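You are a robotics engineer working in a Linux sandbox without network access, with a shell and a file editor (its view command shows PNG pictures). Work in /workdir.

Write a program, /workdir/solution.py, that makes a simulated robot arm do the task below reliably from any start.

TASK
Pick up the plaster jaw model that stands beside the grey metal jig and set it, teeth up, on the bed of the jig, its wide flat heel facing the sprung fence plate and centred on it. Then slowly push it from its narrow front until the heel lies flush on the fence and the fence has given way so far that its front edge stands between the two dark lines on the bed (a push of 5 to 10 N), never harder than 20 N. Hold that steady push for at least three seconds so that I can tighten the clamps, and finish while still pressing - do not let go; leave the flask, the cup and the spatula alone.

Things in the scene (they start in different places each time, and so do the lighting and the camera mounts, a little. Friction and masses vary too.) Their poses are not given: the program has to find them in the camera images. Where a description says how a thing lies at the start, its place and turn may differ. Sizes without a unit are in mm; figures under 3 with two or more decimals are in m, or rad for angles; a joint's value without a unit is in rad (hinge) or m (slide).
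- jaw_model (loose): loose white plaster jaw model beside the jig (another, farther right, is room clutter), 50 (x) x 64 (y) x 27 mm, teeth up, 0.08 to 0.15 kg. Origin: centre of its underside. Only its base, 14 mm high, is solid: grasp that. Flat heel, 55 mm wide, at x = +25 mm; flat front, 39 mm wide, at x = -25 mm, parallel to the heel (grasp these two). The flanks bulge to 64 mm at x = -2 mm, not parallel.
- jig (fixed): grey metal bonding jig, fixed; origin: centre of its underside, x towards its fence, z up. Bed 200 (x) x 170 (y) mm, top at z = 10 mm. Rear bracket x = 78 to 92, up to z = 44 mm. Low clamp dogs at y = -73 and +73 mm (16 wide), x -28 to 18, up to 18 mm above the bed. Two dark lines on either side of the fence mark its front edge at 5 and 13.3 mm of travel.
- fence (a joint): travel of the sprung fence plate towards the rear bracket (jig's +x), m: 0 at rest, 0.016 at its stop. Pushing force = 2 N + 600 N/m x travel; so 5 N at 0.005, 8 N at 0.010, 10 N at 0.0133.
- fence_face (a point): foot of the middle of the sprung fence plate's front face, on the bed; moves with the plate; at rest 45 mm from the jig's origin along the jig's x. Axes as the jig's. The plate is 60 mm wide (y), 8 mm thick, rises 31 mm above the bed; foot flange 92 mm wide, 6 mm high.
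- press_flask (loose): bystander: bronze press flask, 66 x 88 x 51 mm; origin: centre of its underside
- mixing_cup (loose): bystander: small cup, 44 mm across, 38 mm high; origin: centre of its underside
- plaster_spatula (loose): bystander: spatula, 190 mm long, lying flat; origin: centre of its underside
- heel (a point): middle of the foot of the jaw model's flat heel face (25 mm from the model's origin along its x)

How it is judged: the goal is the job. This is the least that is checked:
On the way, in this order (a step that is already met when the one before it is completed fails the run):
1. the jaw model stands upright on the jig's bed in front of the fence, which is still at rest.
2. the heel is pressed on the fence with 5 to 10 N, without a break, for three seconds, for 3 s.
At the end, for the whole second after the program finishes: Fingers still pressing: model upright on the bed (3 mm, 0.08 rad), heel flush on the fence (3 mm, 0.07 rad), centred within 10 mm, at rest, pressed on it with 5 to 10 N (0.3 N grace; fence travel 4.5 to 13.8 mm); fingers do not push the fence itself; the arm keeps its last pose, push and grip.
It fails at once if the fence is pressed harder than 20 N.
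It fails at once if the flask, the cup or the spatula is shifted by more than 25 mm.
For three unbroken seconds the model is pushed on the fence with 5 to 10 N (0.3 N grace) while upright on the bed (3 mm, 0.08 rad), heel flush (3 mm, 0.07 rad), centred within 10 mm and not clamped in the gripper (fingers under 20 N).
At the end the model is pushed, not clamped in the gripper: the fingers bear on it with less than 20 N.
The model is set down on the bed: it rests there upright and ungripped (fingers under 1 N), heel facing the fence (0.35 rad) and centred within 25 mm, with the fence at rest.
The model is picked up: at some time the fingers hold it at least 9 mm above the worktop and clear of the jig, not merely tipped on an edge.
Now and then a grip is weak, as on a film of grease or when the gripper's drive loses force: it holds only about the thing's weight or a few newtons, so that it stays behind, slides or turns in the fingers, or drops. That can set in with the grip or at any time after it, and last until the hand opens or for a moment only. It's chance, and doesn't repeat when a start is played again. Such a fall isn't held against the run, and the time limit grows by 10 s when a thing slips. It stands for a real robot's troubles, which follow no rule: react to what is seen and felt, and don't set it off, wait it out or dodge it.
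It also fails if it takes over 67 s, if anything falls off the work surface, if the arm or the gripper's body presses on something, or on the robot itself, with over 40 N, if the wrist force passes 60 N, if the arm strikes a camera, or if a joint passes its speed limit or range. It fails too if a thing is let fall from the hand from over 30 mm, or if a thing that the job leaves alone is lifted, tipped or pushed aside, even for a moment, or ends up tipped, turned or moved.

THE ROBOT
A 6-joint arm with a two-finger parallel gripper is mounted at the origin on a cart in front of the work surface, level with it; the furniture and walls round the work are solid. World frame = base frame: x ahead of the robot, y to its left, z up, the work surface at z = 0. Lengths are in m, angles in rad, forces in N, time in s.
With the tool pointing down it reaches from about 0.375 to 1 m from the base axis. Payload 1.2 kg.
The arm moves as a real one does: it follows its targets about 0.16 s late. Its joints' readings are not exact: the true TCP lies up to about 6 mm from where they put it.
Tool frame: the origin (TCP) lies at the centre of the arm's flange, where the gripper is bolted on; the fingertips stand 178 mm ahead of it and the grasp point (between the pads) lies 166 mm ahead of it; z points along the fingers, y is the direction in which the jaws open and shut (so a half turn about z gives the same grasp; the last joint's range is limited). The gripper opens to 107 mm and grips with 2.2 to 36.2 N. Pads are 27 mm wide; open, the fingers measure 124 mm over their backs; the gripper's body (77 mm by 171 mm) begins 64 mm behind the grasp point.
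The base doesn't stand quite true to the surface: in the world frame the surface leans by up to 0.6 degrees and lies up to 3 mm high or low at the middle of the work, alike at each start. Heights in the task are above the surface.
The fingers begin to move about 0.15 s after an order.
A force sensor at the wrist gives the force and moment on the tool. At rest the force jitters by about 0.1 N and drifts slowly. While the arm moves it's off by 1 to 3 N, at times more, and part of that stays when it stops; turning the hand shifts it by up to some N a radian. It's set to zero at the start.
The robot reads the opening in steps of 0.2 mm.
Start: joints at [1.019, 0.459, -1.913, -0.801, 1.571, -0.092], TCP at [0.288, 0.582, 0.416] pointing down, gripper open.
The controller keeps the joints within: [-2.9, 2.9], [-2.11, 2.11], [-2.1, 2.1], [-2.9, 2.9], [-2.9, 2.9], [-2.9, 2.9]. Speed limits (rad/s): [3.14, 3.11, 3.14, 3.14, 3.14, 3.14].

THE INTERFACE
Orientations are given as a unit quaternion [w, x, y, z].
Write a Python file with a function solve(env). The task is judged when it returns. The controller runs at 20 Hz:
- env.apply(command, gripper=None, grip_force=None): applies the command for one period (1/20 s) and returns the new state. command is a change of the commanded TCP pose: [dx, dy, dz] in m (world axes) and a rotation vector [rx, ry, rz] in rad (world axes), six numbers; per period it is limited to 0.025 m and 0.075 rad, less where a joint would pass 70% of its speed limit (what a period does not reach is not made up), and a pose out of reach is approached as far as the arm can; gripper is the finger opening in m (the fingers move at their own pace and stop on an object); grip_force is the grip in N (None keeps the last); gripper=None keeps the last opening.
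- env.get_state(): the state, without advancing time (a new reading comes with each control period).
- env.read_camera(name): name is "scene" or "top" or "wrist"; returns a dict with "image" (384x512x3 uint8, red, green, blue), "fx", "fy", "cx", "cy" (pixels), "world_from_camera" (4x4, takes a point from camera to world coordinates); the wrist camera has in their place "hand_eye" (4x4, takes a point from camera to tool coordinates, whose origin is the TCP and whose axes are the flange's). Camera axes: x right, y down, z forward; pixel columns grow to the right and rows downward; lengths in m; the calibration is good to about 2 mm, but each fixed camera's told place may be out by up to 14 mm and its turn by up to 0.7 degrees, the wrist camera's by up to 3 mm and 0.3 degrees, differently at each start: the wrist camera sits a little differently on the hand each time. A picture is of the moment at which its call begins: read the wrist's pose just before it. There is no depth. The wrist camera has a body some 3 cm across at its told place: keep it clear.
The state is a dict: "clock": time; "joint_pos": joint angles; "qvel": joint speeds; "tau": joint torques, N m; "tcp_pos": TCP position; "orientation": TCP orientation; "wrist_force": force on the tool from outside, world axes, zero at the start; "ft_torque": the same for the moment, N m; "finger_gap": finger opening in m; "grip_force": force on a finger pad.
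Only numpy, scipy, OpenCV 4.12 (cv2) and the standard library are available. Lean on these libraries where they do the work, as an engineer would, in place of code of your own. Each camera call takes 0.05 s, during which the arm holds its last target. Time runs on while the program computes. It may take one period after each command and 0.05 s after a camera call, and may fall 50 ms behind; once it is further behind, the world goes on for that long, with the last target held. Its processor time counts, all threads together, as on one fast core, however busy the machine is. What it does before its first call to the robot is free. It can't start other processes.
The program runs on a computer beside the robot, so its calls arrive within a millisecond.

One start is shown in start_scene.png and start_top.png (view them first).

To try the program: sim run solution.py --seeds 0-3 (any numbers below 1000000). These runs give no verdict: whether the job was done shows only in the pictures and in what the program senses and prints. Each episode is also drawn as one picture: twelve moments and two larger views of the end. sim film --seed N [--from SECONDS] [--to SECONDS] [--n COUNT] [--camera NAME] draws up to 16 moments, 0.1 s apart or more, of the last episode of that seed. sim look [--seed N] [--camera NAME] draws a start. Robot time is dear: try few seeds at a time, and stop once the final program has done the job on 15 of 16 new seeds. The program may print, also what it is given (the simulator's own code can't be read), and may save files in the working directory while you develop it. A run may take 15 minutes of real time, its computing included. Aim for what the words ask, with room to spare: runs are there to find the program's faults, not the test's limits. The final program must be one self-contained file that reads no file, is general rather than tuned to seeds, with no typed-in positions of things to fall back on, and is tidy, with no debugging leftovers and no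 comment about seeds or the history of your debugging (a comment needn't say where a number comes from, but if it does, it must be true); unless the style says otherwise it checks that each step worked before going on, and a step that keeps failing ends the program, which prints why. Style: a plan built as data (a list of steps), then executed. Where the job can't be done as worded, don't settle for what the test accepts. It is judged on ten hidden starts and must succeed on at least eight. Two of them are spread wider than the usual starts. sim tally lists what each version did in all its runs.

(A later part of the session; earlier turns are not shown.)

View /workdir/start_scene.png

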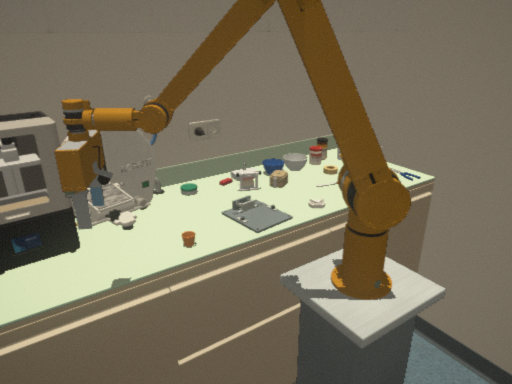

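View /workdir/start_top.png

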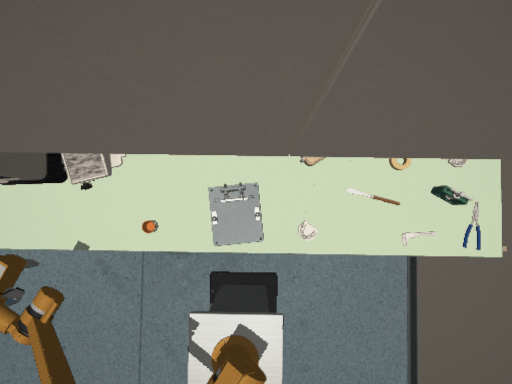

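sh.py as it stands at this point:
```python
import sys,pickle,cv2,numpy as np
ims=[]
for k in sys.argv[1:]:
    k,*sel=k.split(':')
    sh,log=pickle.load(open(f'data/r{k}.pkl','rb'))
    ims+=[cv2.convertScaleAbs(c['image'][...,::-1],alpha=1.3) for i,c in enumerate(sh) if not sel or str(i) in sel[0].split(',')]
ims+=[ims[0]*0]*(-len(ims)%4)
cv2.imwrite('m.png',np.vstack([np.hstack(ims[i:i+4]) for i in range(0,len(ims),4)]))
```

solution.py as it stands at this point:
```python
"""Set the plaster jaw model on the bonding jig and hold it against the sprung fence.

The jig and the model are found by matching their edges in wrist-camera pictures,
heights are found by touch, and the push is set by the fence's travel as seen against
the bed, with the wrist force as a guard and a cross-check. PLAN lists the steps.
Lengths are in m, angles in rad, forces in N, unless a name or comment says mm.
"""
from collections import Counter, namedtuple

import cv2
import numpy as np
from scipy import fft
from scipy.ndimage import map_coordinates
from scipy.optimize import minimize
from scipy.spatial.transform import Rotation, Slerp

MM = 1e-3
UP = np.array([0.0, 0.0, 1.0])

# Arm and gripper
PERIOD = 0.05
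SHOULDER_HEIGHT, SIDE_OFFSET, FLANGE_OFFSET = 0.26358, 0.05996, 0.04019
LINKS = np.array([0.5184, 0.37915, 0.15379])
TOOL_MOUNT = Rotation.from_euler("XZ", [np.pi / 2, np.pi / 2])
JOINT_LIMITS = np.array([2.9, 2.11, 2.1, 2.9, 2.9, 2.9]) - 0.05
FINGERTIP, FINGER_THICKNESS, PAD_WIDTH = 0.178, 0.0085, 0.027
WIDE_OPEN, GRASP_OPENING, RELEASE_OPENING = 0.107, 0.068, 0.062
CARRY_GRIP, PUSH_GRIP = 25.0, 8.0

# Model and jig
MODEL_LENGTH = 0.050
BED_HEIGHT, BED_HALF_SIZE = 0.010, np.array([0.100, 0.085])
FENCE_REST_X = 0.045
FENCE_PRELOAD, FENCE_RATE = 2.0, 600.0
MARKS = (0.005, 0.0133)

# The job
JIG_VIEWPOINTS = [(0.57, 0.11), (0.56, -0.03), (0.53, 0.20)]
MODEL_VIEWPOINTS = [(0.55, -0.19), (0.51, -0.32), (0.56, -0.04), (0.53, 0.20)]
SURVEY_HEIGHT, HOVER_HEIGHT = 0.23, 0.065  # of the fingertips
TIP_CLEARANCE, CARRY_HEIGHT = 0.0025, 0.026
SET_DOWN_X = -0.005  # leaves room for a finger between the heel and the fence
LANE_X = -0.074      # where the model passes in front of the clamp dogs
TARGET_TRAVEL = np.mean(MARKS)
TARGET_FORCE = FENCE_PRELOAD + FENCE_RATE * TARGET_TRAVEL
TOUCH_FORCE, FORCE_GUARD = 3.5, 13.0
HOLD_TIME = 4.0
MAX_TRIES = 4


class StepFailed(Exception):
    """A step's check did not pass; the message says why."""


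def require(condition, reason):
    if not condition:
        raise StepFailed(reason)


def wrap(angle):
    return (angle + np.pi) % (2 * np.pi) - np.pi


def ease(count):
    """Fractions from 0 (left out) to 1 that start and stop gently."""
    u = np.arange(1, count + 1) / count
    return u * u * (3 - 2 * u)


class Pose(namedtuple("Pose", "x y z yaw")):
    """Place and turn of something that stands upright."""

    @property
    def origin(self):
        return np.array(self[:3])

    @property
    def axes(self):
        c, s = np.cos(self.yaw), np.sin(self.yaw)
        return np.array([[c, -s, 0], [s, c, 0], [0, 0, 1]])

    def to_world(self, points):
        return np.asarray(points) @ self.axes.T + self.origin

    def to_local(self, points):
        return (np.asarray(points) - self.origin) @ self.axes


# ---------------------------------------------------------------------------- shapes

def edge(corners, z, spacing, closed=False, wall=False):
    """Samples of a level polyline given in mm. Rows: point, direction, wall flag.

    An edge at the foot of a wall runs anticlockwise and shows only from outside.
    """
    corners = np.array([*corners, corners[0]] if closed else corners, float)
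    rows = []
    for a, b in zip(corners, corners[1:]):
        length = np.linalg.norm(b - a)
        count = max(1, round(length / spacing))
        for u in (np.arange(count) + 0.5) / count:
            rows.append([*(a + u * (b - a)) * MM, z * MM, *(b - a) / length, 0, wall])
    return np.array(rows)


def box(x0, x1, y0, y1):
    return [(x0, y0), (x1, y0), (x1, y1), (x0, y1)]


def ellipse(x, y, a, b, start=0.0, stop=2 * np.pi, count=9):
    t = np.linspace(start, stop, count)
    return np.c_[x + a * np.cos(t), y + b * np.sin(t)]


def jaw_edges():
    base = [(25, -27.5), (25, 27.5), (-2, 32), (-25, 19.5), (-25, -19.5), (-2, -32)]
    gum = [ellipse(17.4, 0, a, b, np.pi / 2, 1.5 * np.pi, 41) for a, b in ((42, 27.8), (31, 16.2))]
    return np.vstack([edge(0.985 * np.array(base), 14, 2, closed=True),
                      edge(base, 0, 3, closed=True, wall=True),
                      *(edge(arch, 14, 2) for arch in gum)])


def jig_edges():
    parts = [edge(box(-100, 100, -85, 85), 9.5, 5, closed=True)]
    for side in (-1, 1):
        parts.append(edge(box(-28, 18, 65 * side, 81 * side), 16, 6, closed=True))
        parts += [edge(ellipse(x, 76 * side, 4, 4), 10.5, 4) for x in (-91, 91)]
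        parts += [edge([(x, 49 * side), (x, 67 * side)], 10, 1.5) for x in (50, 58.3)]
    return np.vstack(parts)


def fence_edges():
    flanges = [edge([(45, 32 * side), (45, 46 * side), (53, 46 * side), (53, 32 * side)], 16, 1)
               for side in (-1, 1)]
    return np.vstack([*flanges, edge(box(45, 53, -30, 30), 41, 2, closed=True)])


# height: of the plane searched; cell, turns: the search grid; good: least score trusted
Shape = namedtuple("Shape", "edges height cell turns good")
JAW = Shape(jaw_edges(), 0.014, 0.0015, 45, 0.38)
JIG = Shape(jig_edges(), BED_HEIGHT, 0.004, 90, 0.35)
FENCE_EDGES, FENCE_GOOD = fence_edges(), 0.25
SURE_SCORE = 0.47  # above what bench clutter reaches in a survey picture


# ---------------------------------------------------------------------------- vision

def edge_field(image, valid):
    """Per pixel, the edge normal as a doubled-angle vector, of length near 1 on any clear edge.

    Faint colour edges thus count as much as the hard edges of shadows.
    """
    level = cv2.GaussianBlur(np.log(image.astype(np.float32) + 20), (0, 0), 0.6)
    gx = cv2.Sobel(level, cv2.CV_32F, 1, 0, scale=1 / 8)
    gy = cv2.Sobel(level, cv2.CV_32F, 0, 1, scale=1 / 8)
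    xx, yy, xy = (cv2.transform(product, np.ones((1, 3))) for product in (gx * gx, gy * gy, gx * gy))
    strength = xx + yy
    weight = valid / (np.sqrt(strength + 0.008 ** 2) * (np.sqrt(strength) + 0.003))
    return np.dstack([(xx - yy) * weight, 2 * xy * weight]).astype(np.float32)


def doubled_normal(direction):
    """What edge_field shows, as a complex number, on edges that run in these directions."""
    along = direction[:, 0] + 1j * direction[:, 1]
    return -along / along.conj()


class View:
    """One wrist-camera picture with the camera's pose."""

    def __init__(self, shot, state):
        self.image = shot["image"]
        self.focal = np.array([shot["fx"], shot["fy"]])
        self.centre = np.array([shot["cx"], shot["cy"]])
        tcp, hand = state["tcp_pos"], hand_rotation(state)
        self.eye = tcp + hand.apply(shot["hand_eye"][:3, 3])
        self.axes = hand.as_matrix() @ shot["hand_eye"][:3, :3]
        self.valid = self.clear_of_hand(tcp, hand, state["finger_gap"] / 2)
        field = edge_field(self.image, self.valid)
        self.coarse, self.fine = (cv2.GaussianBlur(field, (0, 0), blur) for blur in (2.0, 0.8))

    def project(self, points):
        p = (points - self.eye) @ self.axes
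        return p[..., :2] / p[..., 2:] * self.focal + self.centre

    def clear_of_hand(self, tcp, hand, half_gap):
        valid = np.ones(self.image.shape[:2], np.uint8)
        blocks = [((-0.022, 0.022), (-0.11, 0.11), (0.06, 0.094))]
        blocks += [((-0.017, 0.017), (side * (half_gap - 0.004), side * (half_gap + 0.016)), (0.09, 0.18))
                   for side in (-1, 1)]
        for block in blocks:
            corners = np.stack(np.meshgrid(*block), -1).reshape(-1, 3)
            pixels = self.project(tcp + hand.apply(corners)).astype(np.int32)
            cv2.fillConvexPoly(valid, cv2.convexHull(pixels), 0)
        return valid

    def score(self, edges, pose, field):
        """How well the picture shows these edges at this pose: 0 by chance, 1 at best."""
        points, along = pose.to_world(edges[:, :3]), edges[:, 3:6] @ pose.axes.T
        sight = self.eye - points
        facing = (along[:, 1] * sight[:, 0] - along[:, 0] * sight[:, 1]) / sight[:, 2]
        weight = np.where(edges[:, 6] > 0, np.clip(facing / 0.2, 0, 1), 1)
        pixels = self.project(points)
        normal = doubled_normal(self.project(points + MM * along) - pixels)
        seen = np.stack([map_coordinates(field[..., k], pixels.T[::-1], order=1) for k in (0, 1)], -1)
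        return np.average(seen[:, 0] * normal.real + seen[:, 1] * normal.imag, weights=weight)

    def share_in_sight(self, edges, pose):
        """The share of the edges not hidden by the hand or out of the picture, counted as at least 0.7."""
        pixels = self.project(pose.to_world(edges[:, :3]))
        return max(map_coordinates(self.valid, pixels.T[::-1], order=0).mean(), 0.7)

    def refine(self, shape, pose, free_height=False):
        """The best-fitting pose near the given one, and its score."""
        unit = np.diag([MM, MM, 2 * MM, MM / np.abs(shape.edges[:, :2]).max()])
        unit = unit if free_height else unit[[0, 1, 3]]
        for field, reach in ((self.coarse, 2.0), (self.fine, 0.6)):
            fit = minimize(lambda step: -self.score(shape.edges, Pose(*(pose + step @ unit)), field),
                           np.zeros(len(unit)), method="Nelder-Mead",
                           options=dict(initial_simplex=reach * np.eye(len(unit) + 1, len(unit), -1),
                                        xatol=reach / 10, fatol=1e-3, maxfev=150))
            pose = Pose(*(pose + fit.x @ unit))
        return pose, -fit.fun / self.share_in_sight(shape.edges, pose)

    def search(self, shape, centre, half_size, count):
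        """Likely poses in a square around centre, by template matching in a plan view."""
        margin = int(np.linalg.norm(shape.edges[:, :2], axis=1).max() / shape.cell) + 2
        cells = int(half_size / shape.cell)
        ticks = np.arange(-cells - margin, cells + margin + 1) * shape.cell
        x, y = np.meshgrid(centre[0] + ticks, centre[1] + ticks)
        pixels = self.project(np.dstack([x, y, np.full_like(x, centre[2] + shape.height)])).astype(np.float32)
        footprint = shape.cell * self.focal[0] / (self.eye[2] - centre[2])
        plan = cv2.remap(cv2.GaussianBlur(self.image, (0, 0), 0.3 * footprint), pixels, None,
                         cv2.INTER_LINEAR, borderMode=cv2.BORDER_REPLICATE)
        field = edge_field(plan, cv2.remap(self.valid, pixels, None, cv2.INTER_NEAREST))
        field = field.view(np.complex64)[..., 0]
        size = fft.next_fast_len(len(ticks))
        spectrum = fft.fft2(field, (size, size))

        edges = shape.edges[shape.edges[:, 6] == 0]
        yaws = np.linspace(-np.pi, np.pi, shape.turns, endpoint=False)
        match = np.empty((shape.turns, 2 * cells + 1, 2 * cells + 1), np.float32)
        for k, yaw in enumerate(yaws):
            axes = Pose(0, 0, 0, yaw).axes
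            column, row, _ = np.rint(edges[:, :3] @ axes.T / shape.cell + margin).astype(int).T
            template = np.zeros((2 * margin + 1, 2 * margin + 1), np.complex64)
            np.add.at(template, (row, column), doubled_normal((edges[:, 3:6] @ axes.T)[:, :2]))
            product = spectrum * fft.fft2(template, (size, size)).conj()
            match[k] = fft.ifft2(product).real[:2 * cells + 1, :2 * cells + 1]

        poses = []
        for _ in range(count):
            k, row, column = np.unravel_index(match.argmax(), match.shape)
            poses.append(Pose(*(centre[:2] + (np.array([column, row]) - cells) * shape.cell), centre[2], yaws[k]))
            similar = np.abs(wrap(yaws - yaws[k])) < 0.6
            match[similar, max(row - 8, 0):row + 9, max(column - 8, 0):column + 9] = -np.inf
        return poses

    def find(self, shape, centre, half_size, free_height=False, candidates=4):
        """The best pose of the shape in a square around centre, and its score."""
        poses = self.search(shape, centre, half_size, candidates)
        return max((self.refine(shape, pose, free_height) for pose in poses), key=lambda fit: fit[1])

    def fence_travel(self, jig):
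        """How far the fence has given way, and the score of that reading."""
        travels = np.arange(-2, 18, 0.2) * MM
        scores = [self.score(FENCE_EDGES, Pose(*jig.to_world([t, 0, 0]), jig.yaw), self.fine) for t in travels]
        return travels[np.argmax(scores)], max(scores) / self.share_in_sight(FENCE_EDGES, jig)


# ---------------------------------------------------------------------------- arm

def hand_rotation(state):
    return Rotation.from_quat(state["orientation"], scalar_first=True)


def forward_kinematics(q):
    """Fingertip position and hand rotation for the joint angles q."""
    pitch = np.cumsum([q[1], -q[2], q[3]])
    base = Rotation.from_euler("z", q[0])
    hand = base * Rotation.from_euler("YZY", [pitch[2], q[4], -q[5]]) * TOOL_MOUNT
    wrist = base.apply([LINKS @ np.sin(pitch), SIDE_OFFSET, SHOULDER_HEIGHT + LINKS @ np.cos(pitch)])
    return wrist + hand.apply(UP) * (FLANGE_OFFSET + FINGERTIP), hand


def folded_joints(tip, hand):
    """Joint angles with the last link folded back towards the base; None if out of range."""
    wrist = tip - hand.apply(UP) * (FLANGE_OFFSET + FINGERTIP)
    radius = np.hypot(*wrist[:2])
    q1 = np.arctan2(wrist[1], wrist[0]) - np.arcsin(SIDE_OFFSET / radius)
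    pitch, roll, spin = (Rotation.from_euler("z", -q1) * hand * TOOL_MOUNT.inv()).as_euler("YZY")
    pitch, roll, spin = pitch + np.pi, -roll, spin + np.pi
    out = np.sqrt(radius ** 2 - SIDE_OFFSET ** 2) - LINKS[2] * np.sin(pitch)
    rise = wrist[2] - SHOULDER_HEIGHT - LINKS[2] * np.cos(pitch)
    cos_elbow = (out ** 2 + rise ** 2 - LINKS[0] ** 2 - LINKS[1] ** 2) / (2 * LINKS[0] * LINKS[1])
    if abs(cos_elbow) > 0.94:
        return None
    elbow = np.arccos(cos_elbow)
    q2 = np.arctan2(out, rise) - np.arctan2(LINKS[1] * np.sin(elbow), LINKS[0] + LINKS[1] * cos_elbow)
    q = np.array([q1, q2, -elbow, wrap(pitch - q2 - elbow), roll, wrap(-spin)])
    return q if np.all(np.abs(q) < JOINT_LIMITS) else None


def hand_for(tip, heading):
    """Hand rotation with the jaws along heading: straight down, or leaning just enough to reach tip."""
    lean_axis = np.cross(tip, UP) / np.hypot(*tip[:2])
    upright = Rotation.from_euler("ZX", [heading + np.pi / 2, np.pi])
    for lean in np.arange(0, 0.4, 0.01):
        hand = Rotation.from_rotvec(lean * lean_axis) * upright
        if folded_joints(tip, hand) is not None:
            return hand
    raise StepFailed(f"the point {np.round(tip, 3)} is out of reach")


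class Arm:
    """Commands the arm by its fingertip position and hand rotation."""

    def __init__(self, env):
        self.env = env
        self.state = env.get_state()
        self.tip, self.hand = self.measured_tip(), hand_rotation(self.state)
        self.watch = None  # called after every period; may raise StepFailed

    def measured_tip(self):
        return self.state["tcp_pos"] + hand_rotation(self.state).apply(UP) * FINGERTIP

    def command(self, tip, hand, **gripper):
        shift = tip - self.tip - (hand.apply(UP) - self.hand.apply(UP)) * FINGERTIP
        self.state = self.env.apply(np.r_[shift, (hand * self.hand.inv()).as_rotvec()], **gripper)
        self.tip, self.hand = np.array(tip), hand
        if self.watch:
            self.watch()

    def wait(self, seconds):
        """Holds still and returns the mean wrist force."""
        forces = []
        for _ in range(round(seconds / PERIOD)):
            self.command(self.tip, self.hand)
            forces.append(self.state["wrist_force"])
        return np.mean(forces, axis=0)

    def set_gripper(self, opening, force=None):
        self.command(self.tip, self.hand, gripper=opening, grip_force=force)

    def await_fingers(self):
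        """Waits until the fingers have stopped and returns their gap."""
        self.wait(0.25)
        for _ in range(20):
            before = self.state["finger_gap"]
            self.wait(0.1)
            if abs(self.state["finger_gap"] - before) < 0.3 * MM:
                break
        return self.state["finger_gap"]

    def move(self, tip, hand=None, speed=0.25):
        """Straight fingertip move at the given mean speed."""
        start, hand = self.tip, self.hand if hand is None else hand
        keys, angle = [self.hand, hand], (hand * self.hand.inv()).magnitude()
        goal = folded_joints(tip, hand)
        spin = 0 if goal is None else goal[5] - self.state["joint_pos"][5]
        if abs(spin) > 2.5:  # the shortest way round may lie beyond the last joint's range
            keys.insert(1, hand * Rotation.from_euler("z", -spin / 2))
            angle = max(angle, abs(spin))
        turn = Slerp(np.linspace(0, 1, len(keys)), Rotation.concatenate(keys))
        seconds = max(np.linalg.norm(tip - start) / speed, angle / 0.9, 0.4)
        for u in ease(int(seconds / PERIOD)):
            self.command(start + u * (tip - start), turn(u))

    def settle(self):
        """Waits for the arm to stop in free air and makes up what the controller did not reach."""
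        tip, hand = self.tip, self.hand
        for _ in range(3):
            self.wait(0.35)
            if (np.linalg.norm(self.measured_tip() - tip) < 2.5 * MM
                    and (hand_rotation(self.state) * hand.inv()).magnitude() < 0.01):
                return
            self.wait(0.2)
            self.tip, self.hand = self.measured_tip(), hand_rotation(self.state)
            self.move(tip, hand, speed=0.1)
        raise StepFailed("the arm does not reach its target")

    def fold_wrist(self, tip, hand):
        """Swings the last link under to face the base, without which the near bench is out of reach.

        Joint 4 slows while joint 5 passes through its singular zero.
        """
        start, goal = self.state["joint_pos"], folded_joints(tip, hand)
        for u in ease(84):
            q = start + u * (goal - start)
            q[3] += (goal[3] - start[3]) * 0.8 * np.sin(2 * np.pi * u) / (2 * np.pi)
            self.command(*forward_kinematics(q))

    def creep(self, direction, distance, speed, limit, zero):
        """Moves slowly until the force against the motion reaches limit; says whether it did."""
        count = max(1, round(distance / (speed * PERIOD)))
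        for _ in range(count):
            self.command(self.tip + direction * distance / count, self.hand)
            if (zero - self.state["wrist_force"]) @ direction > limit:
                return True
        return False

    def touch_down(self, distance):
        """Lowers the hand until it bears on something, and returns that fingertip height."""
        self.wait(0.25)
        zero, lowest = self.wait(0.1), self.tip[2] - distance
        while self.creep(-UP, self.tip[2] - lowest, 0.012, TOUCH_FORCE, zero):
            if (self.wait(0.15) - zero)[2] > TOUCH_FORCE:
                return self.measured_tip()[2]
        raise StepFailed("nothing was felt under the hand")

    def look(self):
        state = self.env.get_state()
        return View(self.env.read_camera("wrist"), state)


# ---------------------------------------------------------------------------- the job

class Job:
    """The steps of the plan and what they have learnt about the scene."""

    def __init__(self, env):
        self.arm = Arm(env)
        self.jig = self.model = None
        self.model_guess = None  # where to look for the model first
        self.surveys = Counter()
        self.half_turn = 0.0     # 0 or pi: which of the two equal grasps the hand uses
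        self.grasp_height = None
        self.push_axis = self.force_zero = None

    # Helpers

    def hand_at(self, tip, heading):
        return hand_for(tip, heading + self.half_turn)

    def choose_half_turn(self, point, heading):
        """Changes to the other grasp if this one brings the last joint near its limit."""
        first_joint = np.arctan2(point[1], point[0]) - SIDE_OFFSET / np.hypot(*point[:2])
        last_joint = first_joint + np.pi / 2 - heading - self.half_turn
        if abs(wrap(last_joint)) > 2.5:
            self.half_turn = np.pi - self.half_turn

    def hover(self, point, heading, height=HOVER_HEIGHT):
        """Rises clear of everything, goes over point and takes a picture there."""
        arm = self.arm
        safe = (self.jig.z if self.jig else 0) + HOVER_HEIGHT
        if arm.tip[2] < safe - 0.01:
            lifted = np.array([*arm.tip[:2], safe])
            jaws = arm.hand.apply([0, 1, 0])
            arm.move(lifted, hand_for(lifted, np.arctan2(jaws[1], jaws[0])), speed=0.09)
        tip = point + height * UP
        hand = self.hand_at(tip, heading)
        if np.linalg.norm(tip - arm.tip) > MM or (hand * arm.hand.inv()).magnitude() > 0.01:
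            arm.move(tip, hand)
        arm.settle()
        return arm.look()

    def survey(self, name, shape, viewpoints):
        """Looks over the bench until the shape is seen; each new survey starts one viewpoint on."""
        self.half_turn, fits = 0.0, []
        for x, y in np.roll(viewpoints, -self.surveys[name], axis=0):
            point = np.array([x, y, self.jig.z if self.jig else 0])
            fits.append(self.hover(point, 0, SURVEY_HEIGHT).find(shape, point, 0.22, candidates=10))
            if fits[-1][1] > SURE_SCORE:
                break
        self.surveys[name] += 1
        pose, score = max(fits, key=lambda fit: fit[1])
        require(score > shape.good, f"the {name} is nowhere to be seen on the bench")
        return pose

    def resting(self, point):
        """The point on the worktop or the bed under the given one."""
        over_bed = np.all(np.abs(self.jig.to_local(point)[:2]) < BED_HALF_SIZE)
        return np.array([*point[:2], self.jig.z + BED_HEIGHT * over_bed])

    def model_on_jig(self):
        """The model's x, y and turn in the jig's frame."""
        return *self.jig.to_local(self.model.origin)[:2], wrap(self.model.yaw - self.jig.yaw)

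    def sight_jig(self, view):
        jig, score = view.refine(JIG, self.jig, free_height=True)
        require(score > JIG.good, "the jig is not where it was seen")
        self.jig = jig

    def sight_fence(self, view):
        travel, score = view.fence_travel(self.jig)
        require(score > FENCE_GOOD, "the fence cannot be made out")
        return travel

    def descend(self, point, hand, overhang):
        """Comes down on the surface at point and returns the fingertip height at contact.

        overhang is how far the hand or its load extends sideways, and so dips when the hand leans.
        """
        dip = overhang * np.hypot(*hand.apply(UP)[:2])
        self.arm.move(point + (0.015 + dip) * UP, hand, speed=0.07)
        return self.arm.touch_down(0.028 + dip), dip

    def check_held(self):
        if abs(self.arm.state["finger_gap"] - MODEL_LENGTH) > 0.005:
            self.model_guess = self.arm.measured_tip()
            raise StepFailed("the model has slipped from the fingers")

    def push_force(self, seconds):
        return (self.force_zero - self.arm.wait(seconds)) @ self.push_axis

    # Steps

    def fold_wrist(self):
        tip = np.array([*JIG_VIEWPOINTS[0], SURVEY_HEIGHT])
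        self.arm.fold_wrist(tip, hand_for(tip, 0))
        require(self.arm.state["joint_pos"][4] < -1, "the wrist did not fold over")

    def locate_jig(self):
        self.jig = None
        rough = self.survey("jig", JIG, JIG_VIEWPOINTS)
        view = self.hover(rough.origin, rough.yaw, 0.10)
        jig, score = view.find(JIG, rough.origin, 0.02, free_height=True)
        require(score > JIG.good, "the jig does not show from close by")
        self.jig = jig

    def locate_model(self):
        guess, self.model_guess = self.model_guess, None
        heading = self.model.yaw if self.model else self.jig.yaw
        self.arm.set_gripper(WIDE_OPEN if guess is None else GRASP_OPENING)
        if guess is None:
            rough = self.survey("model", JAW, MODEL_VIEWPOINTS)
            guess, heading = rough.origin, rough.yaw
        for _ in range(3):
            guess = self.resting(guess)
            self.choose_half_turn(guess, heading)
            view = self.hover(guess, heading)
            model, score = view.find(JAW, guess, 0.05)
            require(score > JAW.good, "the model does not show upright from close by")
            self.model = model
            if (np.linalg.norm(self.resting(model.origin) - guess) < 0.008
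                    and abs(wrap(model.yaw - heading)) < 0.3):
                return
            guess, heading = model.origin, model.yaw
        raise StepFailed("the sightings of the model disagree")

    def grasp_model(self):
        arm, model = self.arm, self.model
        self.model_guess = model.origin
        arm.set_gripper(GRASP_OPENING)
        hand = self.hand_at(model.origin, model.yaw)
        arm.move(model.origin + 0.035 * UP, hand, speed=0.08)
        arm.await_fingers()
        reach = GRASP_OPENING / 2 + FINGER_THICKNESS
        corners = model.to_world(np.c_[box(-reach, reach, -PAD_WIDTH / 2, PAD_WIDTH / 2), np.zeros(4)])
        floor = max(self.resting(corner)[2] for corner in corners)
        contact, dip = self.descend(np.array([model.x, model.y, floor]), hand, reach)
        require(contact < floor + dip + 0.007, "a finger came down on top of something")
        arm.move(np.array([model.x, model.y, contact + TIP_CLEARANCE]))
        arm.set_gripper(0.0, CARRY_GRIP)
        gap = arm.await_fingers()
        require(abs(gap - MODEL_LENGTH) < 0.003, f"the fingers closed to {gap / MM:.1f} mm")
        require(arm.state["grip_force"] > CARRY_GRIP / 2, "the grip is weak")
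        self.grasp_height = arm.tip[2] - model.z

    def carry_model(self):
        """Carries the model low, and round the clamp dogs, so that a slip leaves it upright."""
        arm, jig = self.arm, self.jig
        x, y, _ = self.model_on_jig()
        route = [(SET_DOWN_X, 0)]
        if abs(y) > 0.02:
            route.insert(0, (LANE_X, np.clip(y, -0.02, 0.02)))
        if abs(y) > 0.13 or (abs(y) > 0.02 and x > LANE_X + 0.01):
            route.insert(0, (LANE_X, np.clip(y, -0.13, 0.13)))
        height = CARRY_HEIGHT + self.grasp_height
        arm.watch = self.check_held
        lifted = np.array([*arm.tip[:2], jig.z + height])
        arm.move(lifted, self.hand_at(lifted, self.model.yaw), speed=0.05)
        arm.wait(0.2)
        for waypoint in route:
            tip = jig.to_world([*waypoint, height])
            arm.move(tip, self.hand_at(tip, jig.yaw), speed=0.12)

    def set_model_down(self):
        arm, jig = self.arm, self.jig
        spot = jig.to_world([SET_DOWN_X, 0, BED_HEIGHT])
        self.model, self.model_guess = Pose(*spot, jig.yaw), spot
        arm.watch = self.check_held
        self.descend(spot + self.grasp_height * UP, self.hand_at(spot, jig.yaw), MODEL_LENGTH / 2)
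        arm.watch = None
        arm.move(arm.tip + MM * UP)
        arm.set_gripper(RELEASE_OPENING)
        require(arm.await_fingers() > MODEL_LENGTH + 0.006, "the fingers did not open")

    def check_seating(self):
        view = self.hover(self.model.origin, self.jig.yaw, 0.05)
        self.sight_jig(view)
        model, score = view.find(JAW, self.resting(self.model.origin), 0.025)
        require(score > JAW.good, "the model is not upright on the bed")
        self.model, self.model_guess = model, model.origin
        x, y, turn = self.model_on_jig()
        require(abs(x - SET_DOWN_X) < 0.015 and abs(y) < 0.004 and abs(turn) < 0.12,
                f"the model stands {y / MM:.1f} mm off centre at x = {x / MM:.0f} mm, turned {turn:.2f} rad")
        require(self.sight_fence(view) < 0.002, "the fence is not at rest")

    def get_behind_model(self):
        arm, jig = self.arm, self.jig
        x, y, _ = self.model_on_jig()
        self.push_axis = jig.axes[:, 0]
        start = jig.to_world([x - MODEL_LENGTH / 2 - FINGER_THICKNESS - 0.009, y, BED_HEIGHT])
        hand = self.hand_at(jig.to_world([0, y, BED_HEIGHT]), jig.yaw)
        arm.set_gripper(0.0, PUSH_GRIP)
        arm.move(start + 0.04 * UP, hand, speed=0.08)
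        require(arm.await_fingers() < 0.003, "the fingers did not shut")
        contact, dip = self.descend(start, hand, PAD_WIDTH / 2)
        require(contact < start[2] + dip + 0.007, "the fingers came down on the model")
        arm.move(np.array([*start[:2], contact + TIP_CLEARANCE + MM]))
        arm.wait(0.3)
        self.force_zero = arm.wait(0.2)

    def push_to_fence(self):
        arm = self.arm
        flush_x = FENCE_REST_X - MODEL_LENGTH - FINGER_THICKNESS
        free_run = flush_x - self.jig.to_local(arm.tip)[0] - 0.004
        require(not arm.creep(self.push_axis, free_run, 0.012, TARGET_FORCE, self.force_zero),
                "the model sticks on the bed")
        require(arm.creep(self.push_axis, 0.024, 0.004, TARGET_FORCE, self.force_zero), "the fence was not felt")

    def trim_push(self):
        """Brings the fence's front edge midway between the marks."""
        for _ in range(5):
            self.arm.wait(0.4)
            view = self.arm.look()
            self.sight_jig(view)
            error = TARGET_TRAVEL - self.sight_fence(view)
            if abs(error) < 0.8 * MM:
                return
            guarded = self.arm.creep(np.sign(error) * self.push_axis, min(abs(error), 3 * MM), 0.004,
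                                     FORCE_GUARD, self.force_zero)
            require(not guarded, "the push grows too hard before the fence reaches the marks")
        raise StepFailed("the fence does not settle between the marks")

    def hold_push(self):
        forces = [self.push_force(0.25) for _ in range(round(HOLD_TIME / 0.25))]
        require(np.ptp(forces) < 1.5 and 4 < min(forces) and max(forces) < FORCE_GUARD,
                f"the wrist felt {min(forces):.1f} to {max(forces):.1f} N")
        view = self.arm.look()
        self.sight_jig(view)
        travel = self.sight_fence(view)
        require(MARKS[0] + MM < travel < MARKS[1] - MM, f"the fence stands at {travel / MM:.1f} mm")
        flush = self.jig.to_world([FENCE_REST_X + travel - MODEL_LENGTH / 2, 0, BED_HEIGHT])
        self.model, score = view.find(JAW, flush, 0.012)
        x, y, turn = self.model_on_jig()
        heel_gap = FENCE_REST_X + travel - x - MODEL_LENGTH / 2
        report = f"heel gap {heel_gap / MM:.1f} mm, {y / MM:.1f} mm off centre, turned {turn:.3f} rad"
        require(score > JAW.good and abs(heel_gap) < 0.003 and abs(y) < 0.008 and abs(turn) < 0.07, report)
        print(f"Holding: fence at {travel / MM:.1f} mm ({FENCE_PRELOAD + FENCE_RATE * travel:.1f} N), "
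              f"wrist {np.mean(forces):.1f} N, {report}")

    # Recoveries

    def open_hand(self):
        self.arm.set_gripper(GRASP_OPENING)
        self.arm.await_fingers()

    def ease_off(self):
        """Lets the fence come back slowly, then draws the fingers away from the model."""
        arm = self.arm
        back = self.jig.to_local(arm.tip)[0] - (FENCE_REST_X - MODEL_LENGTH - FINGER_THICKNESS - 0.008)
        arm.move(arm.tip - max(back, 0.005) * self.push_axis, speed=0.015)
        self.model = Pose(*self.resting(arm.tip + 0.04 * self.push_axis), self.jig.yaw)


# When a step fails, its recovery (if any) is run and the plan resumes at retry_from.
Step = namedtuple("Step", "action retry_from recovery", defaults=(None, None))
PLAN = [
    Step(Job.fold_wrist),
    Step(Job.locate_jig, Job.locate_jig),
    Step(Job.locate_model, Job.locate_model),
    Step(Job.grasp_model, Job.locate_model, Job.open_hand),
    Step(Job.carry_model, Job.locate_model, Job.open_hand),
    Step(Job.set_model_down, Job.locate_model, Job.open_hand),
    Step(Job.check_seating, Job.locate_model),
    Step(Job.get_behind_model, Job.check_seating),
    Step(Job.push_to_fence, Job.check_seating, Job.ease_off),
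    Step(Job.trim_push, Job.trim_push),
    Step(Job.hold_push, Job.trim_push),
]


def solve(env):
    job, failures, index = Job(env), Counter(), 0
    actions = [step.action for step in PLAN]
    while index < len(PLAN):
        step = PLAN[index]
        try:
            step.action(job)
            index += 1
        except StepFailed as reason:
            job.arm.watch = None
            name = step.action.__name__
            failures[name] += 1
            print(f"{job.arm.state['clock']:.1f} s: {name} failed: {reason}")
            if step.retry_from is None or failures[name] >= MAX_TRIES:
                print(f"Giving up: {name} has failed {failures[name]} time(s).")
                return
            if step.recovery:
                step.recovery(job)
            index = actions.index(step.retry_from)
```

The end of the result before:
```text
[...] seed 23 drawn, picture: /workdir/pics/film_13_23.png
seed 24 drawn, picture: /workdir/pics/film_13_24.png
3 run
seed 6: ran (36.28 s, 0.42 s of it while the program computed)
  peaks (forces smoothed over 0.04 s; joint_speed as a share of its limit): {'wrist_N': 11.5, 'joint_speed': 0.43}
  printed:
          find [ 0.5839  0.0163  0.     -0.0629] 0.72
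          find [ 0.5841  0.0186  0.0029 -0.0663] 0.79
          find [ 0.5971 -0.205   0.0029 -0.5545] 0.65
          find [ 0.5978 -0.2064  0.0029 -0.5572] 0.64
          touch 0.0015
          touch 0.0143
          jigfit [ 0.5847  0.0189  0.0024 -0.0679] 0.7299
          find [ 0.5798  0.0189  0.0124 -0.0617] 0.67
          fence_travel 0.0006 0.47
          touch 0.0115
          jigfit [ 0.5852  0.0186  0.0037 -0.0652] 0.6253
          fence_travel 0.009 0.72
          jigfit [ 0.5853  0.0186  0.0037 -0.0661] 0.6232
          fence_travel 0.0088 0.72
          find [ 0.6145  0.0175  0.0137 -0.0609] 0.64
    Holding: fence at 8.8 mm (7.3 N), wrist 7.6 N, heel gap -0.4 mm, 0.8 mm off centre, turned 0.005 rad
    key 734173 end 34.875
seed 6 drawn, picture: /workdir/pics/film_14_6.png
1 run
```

```bash
cd /workdir; cat > pl.py <<'E'
import sys,pickle,cv2,numpy as np
rows=[]
for k in sys.argv[1:]:
    sh,log=pickle.load(open(f'data/r{k}.pkl','rb'))
    im=np.full((400,1800,3),255,np.uint8);t=np.array([s['clock'] for s in log]);T=t[-1]-8
    def pl(y,c): cv2.polylines(im,[np.c_[(t-8)/T*1800,300-np.array(y)].astype(np.int32)],False,c,1,cv2.LINE_AA)
    for g in range(-5,30,5): cv2.line(im,(0,300-g*10),(1800,300-g*10),(220,220,220))
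    for x in range(8,int(t[-1]),2): cv2.putText(im,str(x),(int((x-8)/T*1800),395),0,.4,(0,0,0))
    for i,c in enumerate([(0,0,255),(0,160,0),(255,0,0)]): pl([s['wrist_force'][i]*10 for s in log],c)
    pl([s['grip_force']*10 for s in log],(200,0,200));pl([(s['tcp_pos'][2]-.178)*3000 for s in log],(0,0,0));pl([s['finger_gap']*3000 for s in log],(0,180,220))
    cv2.putText(im,k,(5,15),0,.5,(0,0,0));rows.append(im)
cv2.imwrite('m2.png',np.vstack(rows))
E
python3 pl.py 734198 734171 734173
```

View /workdir/m2.png

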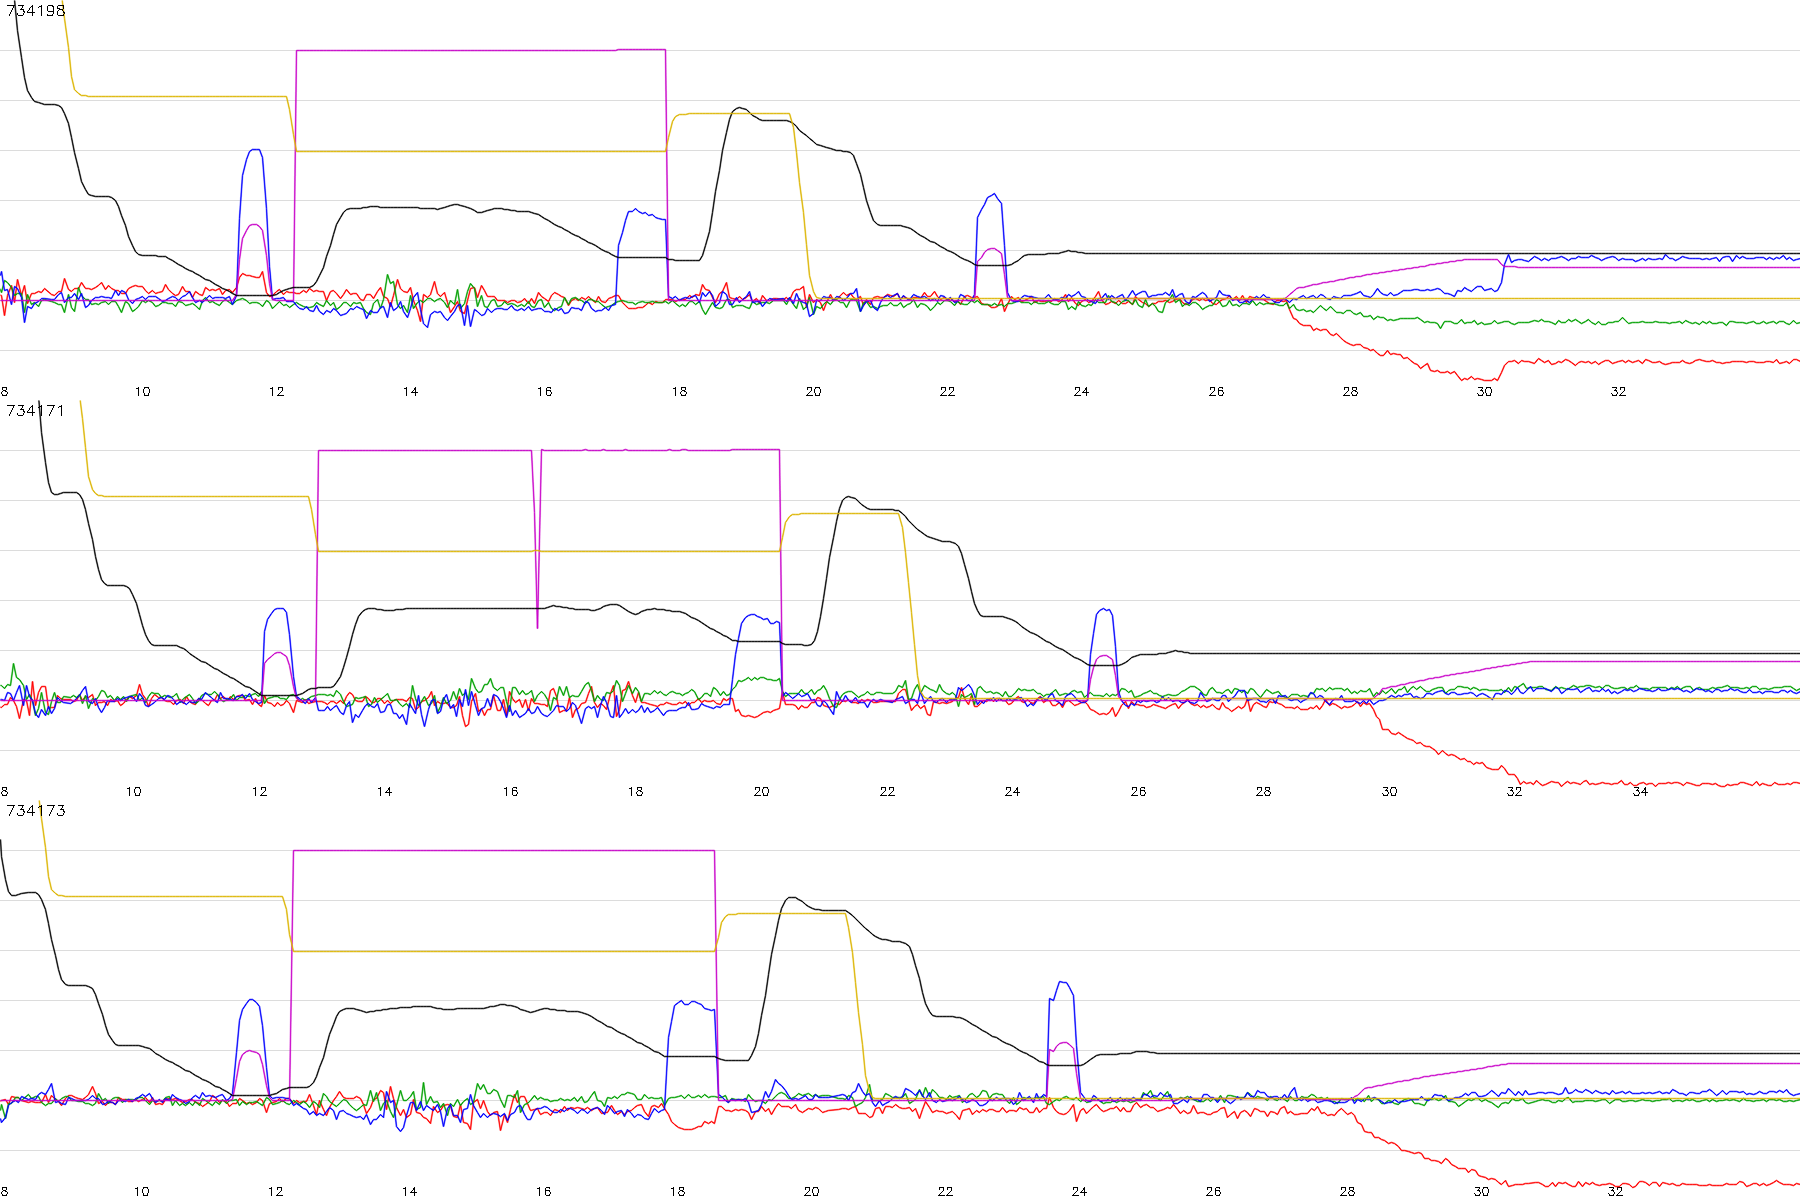

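```bash
cd /workdir; python3 - <<'E'
s=open('solution.py').read()
def rep(a,b):
    global s
    assert a in s,a
    s=s.replace(a,b)
rep("        self.descend(spot + self.grasp","        contact, _ = self.descend(spot + self.grasp")
rep("arm.move(arm.tip + MM * UP)","arm.move(np.array([*arm.tip[:2], contact - 0.5 * MM]))")
rep("abs(error) < 0.8 * MM","abs(error) < 1.2 * MM")
rep('''            view = self.arm.look()
            self.sight_jig(view)
            error = TARGET_TRAVEL - self.sight_fence(view)
''','''            error = TARGET_TRAVEL - self.sight_fence(self.arm.look())
''')
a=s.index("    def sight_jig(");b=s.index("    def descend")
s=s[:a]+'''    def sight_fence(self, view):
        """The fence's travel, measured against the bed in the same picture."""
        jig, score = view.refine(JIG, self.jig, free_height=True)
        require(score > JIG.good, "the jig is not where it was seen")
        self.jig = jig
        travel, score = view.fence_travel(jig)
        require(score > FENCE_GOOD, "the fence cannot be made out")
        return travel

'''+s[b:]
rep('''self.jig.yaw, 0.05)
        self.sight_jig(view)
''','''self.jig.yaw, 0.05)
        travel = self.sight_fence(view)
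''')
rep("require(self.sight_fence(view) < 0.002,","require(travel < 0.003,")
a=s.index("    def hold_push(");b=s.index("    # Recoveries")
s=s[:a]+'''    def check_heel(self):
        view = self.arm.look()
        flush_x = FENCE_REST_X + self.sight_fence(view) - MODEL_LENGTH / 2
        model, score = view.find(JAW, self.jig.to_world([flush_x, 0, BED_HEIGHT]), 0.012)
        require(score > JAW.good, "the model is not upright at the fence")
        self.model = model
        x, y, turn = self.model_on_jig()
        report = f"heel gap {(flush_x - x) / MM:.1f} mm, {y / MM:.1f} mm off centre, turned {turn:.3f} rad"
        require(abs(flush_x - x) < 0.0025 and abs(y) < 0.007 and abs(turn) < 0.06, report)
        print(f"Seated: {report}")

    def hold_push(self):
        forces = [self.push_force(0.25) for _ in range(round(HOLD_TIME / 0.25))]
        felt = f"the wrist felt {min(forces):.1f} to {max(forces):.1f} N"
        require(np.ptp(forces) < 1.5 and TOUCH_FORCE < min(forces) and max(forces) < FORCE_GUARD, felt)
        travel = self.sight_fence(self.arm.look())
        seen = f"the fence stands at {travel / MM:.1f} mm ({FENCE_PRELOAD + FENCE_RATE * travel:.1f} N)"
        require(MARKS[0] + MM < travel < MARKS[1] - MM, seen)
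        print(f"Held for {HOLD_TIME:.0f} s and still pressing: {seen}, {felt}")

'''+s[b:]
rep("    Step(Job.hold_push,","    Step(Job.check_heel, Job.check_seating, Job.ease_off),\n    Step(Job.hold_push,")
open('solution.py','w').write(s)
h=open('hooks.py').read()
a=h.index("        sj=Job");b=h.index("        td=Arm")
open('hooks.py','w').write(h[:a]+h[b:])
E
cat > drop.py <<'E'

_ch=Job.check_held
def ch(self):
    a=self.arm
    if not hasattr(self,'dropped') and abs(self.jig.to_local(a.measured_tip())[1])<DROPY:
        self.dropped=1;print('   INJECT',self.jig.to_local(a.measured_tip()).round(3))
        a.env.apply(np.zeros(6),gripper=0.056)
        for i in range(4): a.env.apply(np.zeros(6))
        a.env.apply(np.zeros(6),gripper=0.0)
    _ch(self)
Job.check_held=ch
E
(cat solution.py drop.py hooks.py; echo "DROPY=0.105") > d1.py; (cat solution.py drop.py hooks.py; echo "DROPY=0.092") > d2.py
(cat solution.py hooks.py; echo "JOINT_LIMITS[3]=2.47") > d3.py
(sed 's/if abs(wrap(last_joint)) > 2.5:/if self.half_turn==0:/' solution.py; cat hooks.py) > d4.py
sim run d1.py --seeds 40; sim run d2.py --seeds 41; sim run d3.py --seeds 12; sim run d4.py --seeds 4
```

```text
seed 40: ran (44.05 s, 0.25 s of it while the program computed)
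  peaks (forces smoothed over 0.04 s; joint_speed as a share of its limit): {'wrist_N': 14.41, 'joint_speed': 0.43}
  printed:
          find [ 0.5186  0.1313  0.     -0.2552] 0.74
          find [ 0.5194  0.1321 -0.0012 -0.2544] 0.74
          find [ 0.4692 -0.1954 -0.0012 -0.4347] 0.63
          find [ 0.4711 -0.1934 -0.0012 -0.4312] 0.66
          touch 0.0015
       INJECT [-0.073 -0.1    0.032]
    15.8 s: carry_model failed: the model has slipped from the fingers
          find [ 0.4225  0.0785  0.0088 -0.2263] 0.63
          touch 0.0112
          touch 0.0138
          fence_travel 0.001 0.48
          find [ 0.5121  0.1328  0.0082 -0.2365] 0.65
          touch 0.0115
          fence_travel 0.009 0.71
          fence_travel 0.0092 0.69
          find [ 0.5486  0.1239  0.0091 -0.2409] 0.64
    Seated: heel gap -0.3 mm, -0.9 mm off centre, turned 0.016 rad
          fence_travel 0.0094 0.68
    Held for 4 s and still pressing: the fence stands at 9.4 mm (7.6 N), the wrist felt 7.6 to 7.8 N
    key 734169 end 42.7
seed 40 drawn, picture: /workdir/pics/film_15_40.png
1 run
seed 41: ran (44.39 s, 0.24 s of it while the program computed)
  peaks (forces smoothed over 0.04 s; joint_speed as a share of its limit): {'wrist_N': 10.81, 'joint_speed': 0.43}
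  printed:
          find [0.6571 0.0536 0.     0.2061] 0.68
          find [0.657  0.055  0.0027 0.2035] 0.76
          find [ 0.6225 -0.2863  0.0027  0.4827] 0.48
          find [ 0.6224 -0.287   0.0027  0.4866] 0.57
          touch 0.0011
       INJECT [-0.074 -0.091  0.027]
    15.9 s: carry_model failed: the model has slipped from the fingers
          find [ 0.597  -0.0205  0.0127  0.2164] 0.64
          touch 0.0112
          touch 0.0129
          fence_travel 0.001 0.44
          find [0.6521 0.0538 0.0122 0.2125] 0.65
          touch 0.0115
          fence_travel 0.01 0.63
          fence_travel 0.01 0.62
          find [0.6871 0.062  0.0136 0.1971] 0.61
    Seated: heel gap -0.2 mm, 0.4 mm off centre, turned -0.006 rad
          fence_travel 0.0096 0.64
    Held for 4 s and still pressing: the fence stands at 9.6 mm (7.8 N), the wrist felt 7.8 to 8.1 N
    key 734161 end 43.0417
seed 41 drawn, picture: /workdir/pics/film_16_41.png
1 run
seed 12: stopped at 19.31 s: the arm or the gripper's body pressed on something with over 40 N (arm wrist1 on model_trimmer_c1) (19.31 s, 0.17 s of it while the program computed)
  peaks (forces smoothed over 0.04 s; joint_speed as a share of its limit): {'wrist_N': 8.2, 'joint_speed': 0.4}
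  printed:
          find [ 0.6063  0.2346  0.     -0.1823] 0.76
          find [ 0.609   0.2336  0.0019 -0.1885] 0.8
          find [ 0.5674 -0.2307  0.0019 -0.2452] 0.64
          find [ 0.5694 -0.231   0.0019 -0.2416] 0.68
          touch 0.0014
    key 734185 end 19.275
seed 12 drawn, picture: /workdir/pics/film_17_12.png
1 run
seed 4: ran (39.06 s, 0.31 s of it while the program computed)
  peaks (forces smoothed over 0.04 s; joint_speed as a share of its limit): {'wrist_N': 12.52, 'joint_speed': 0.44}
  printed:
          find [ 0.5551  0.0154  0.     -0.2371] 0.6
          find [ 0.5548  0.0165 -0.0014 -0.2431] 0.75
          find [ 0.4907 -0.2483 -0.0014 -0.2058] 0.63
          find [ 0.4915 -0.2481 -0.0014 -0.2186] 0.66
          touch 0.0013
          touch 0.0142
          fence_travel -0.0 0.38
          find [ 0.5491  0.018   0.0089 -0.2478] 0.65
          touch 0.0115
          fence_travel 0.009 0.69
          fence_travel 0.0094 0.69
          find [ 0.584   0.0091  0.009  -0.2485] 0.57
    Seated: heel gap 0.0 mm, 0.2 mm off centre, turned -0.008 rad
          fence_travel 0.0094 0.68
    Held for 4 s and still pressing: the fence stands at 9.4 mm (7.6 N), the wrist felt 7.5 to 7.7 N
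    key 734171 end 37.7083
seed 4 drawn, picture: /workdir/pics/film_18_4.png
1 run
```

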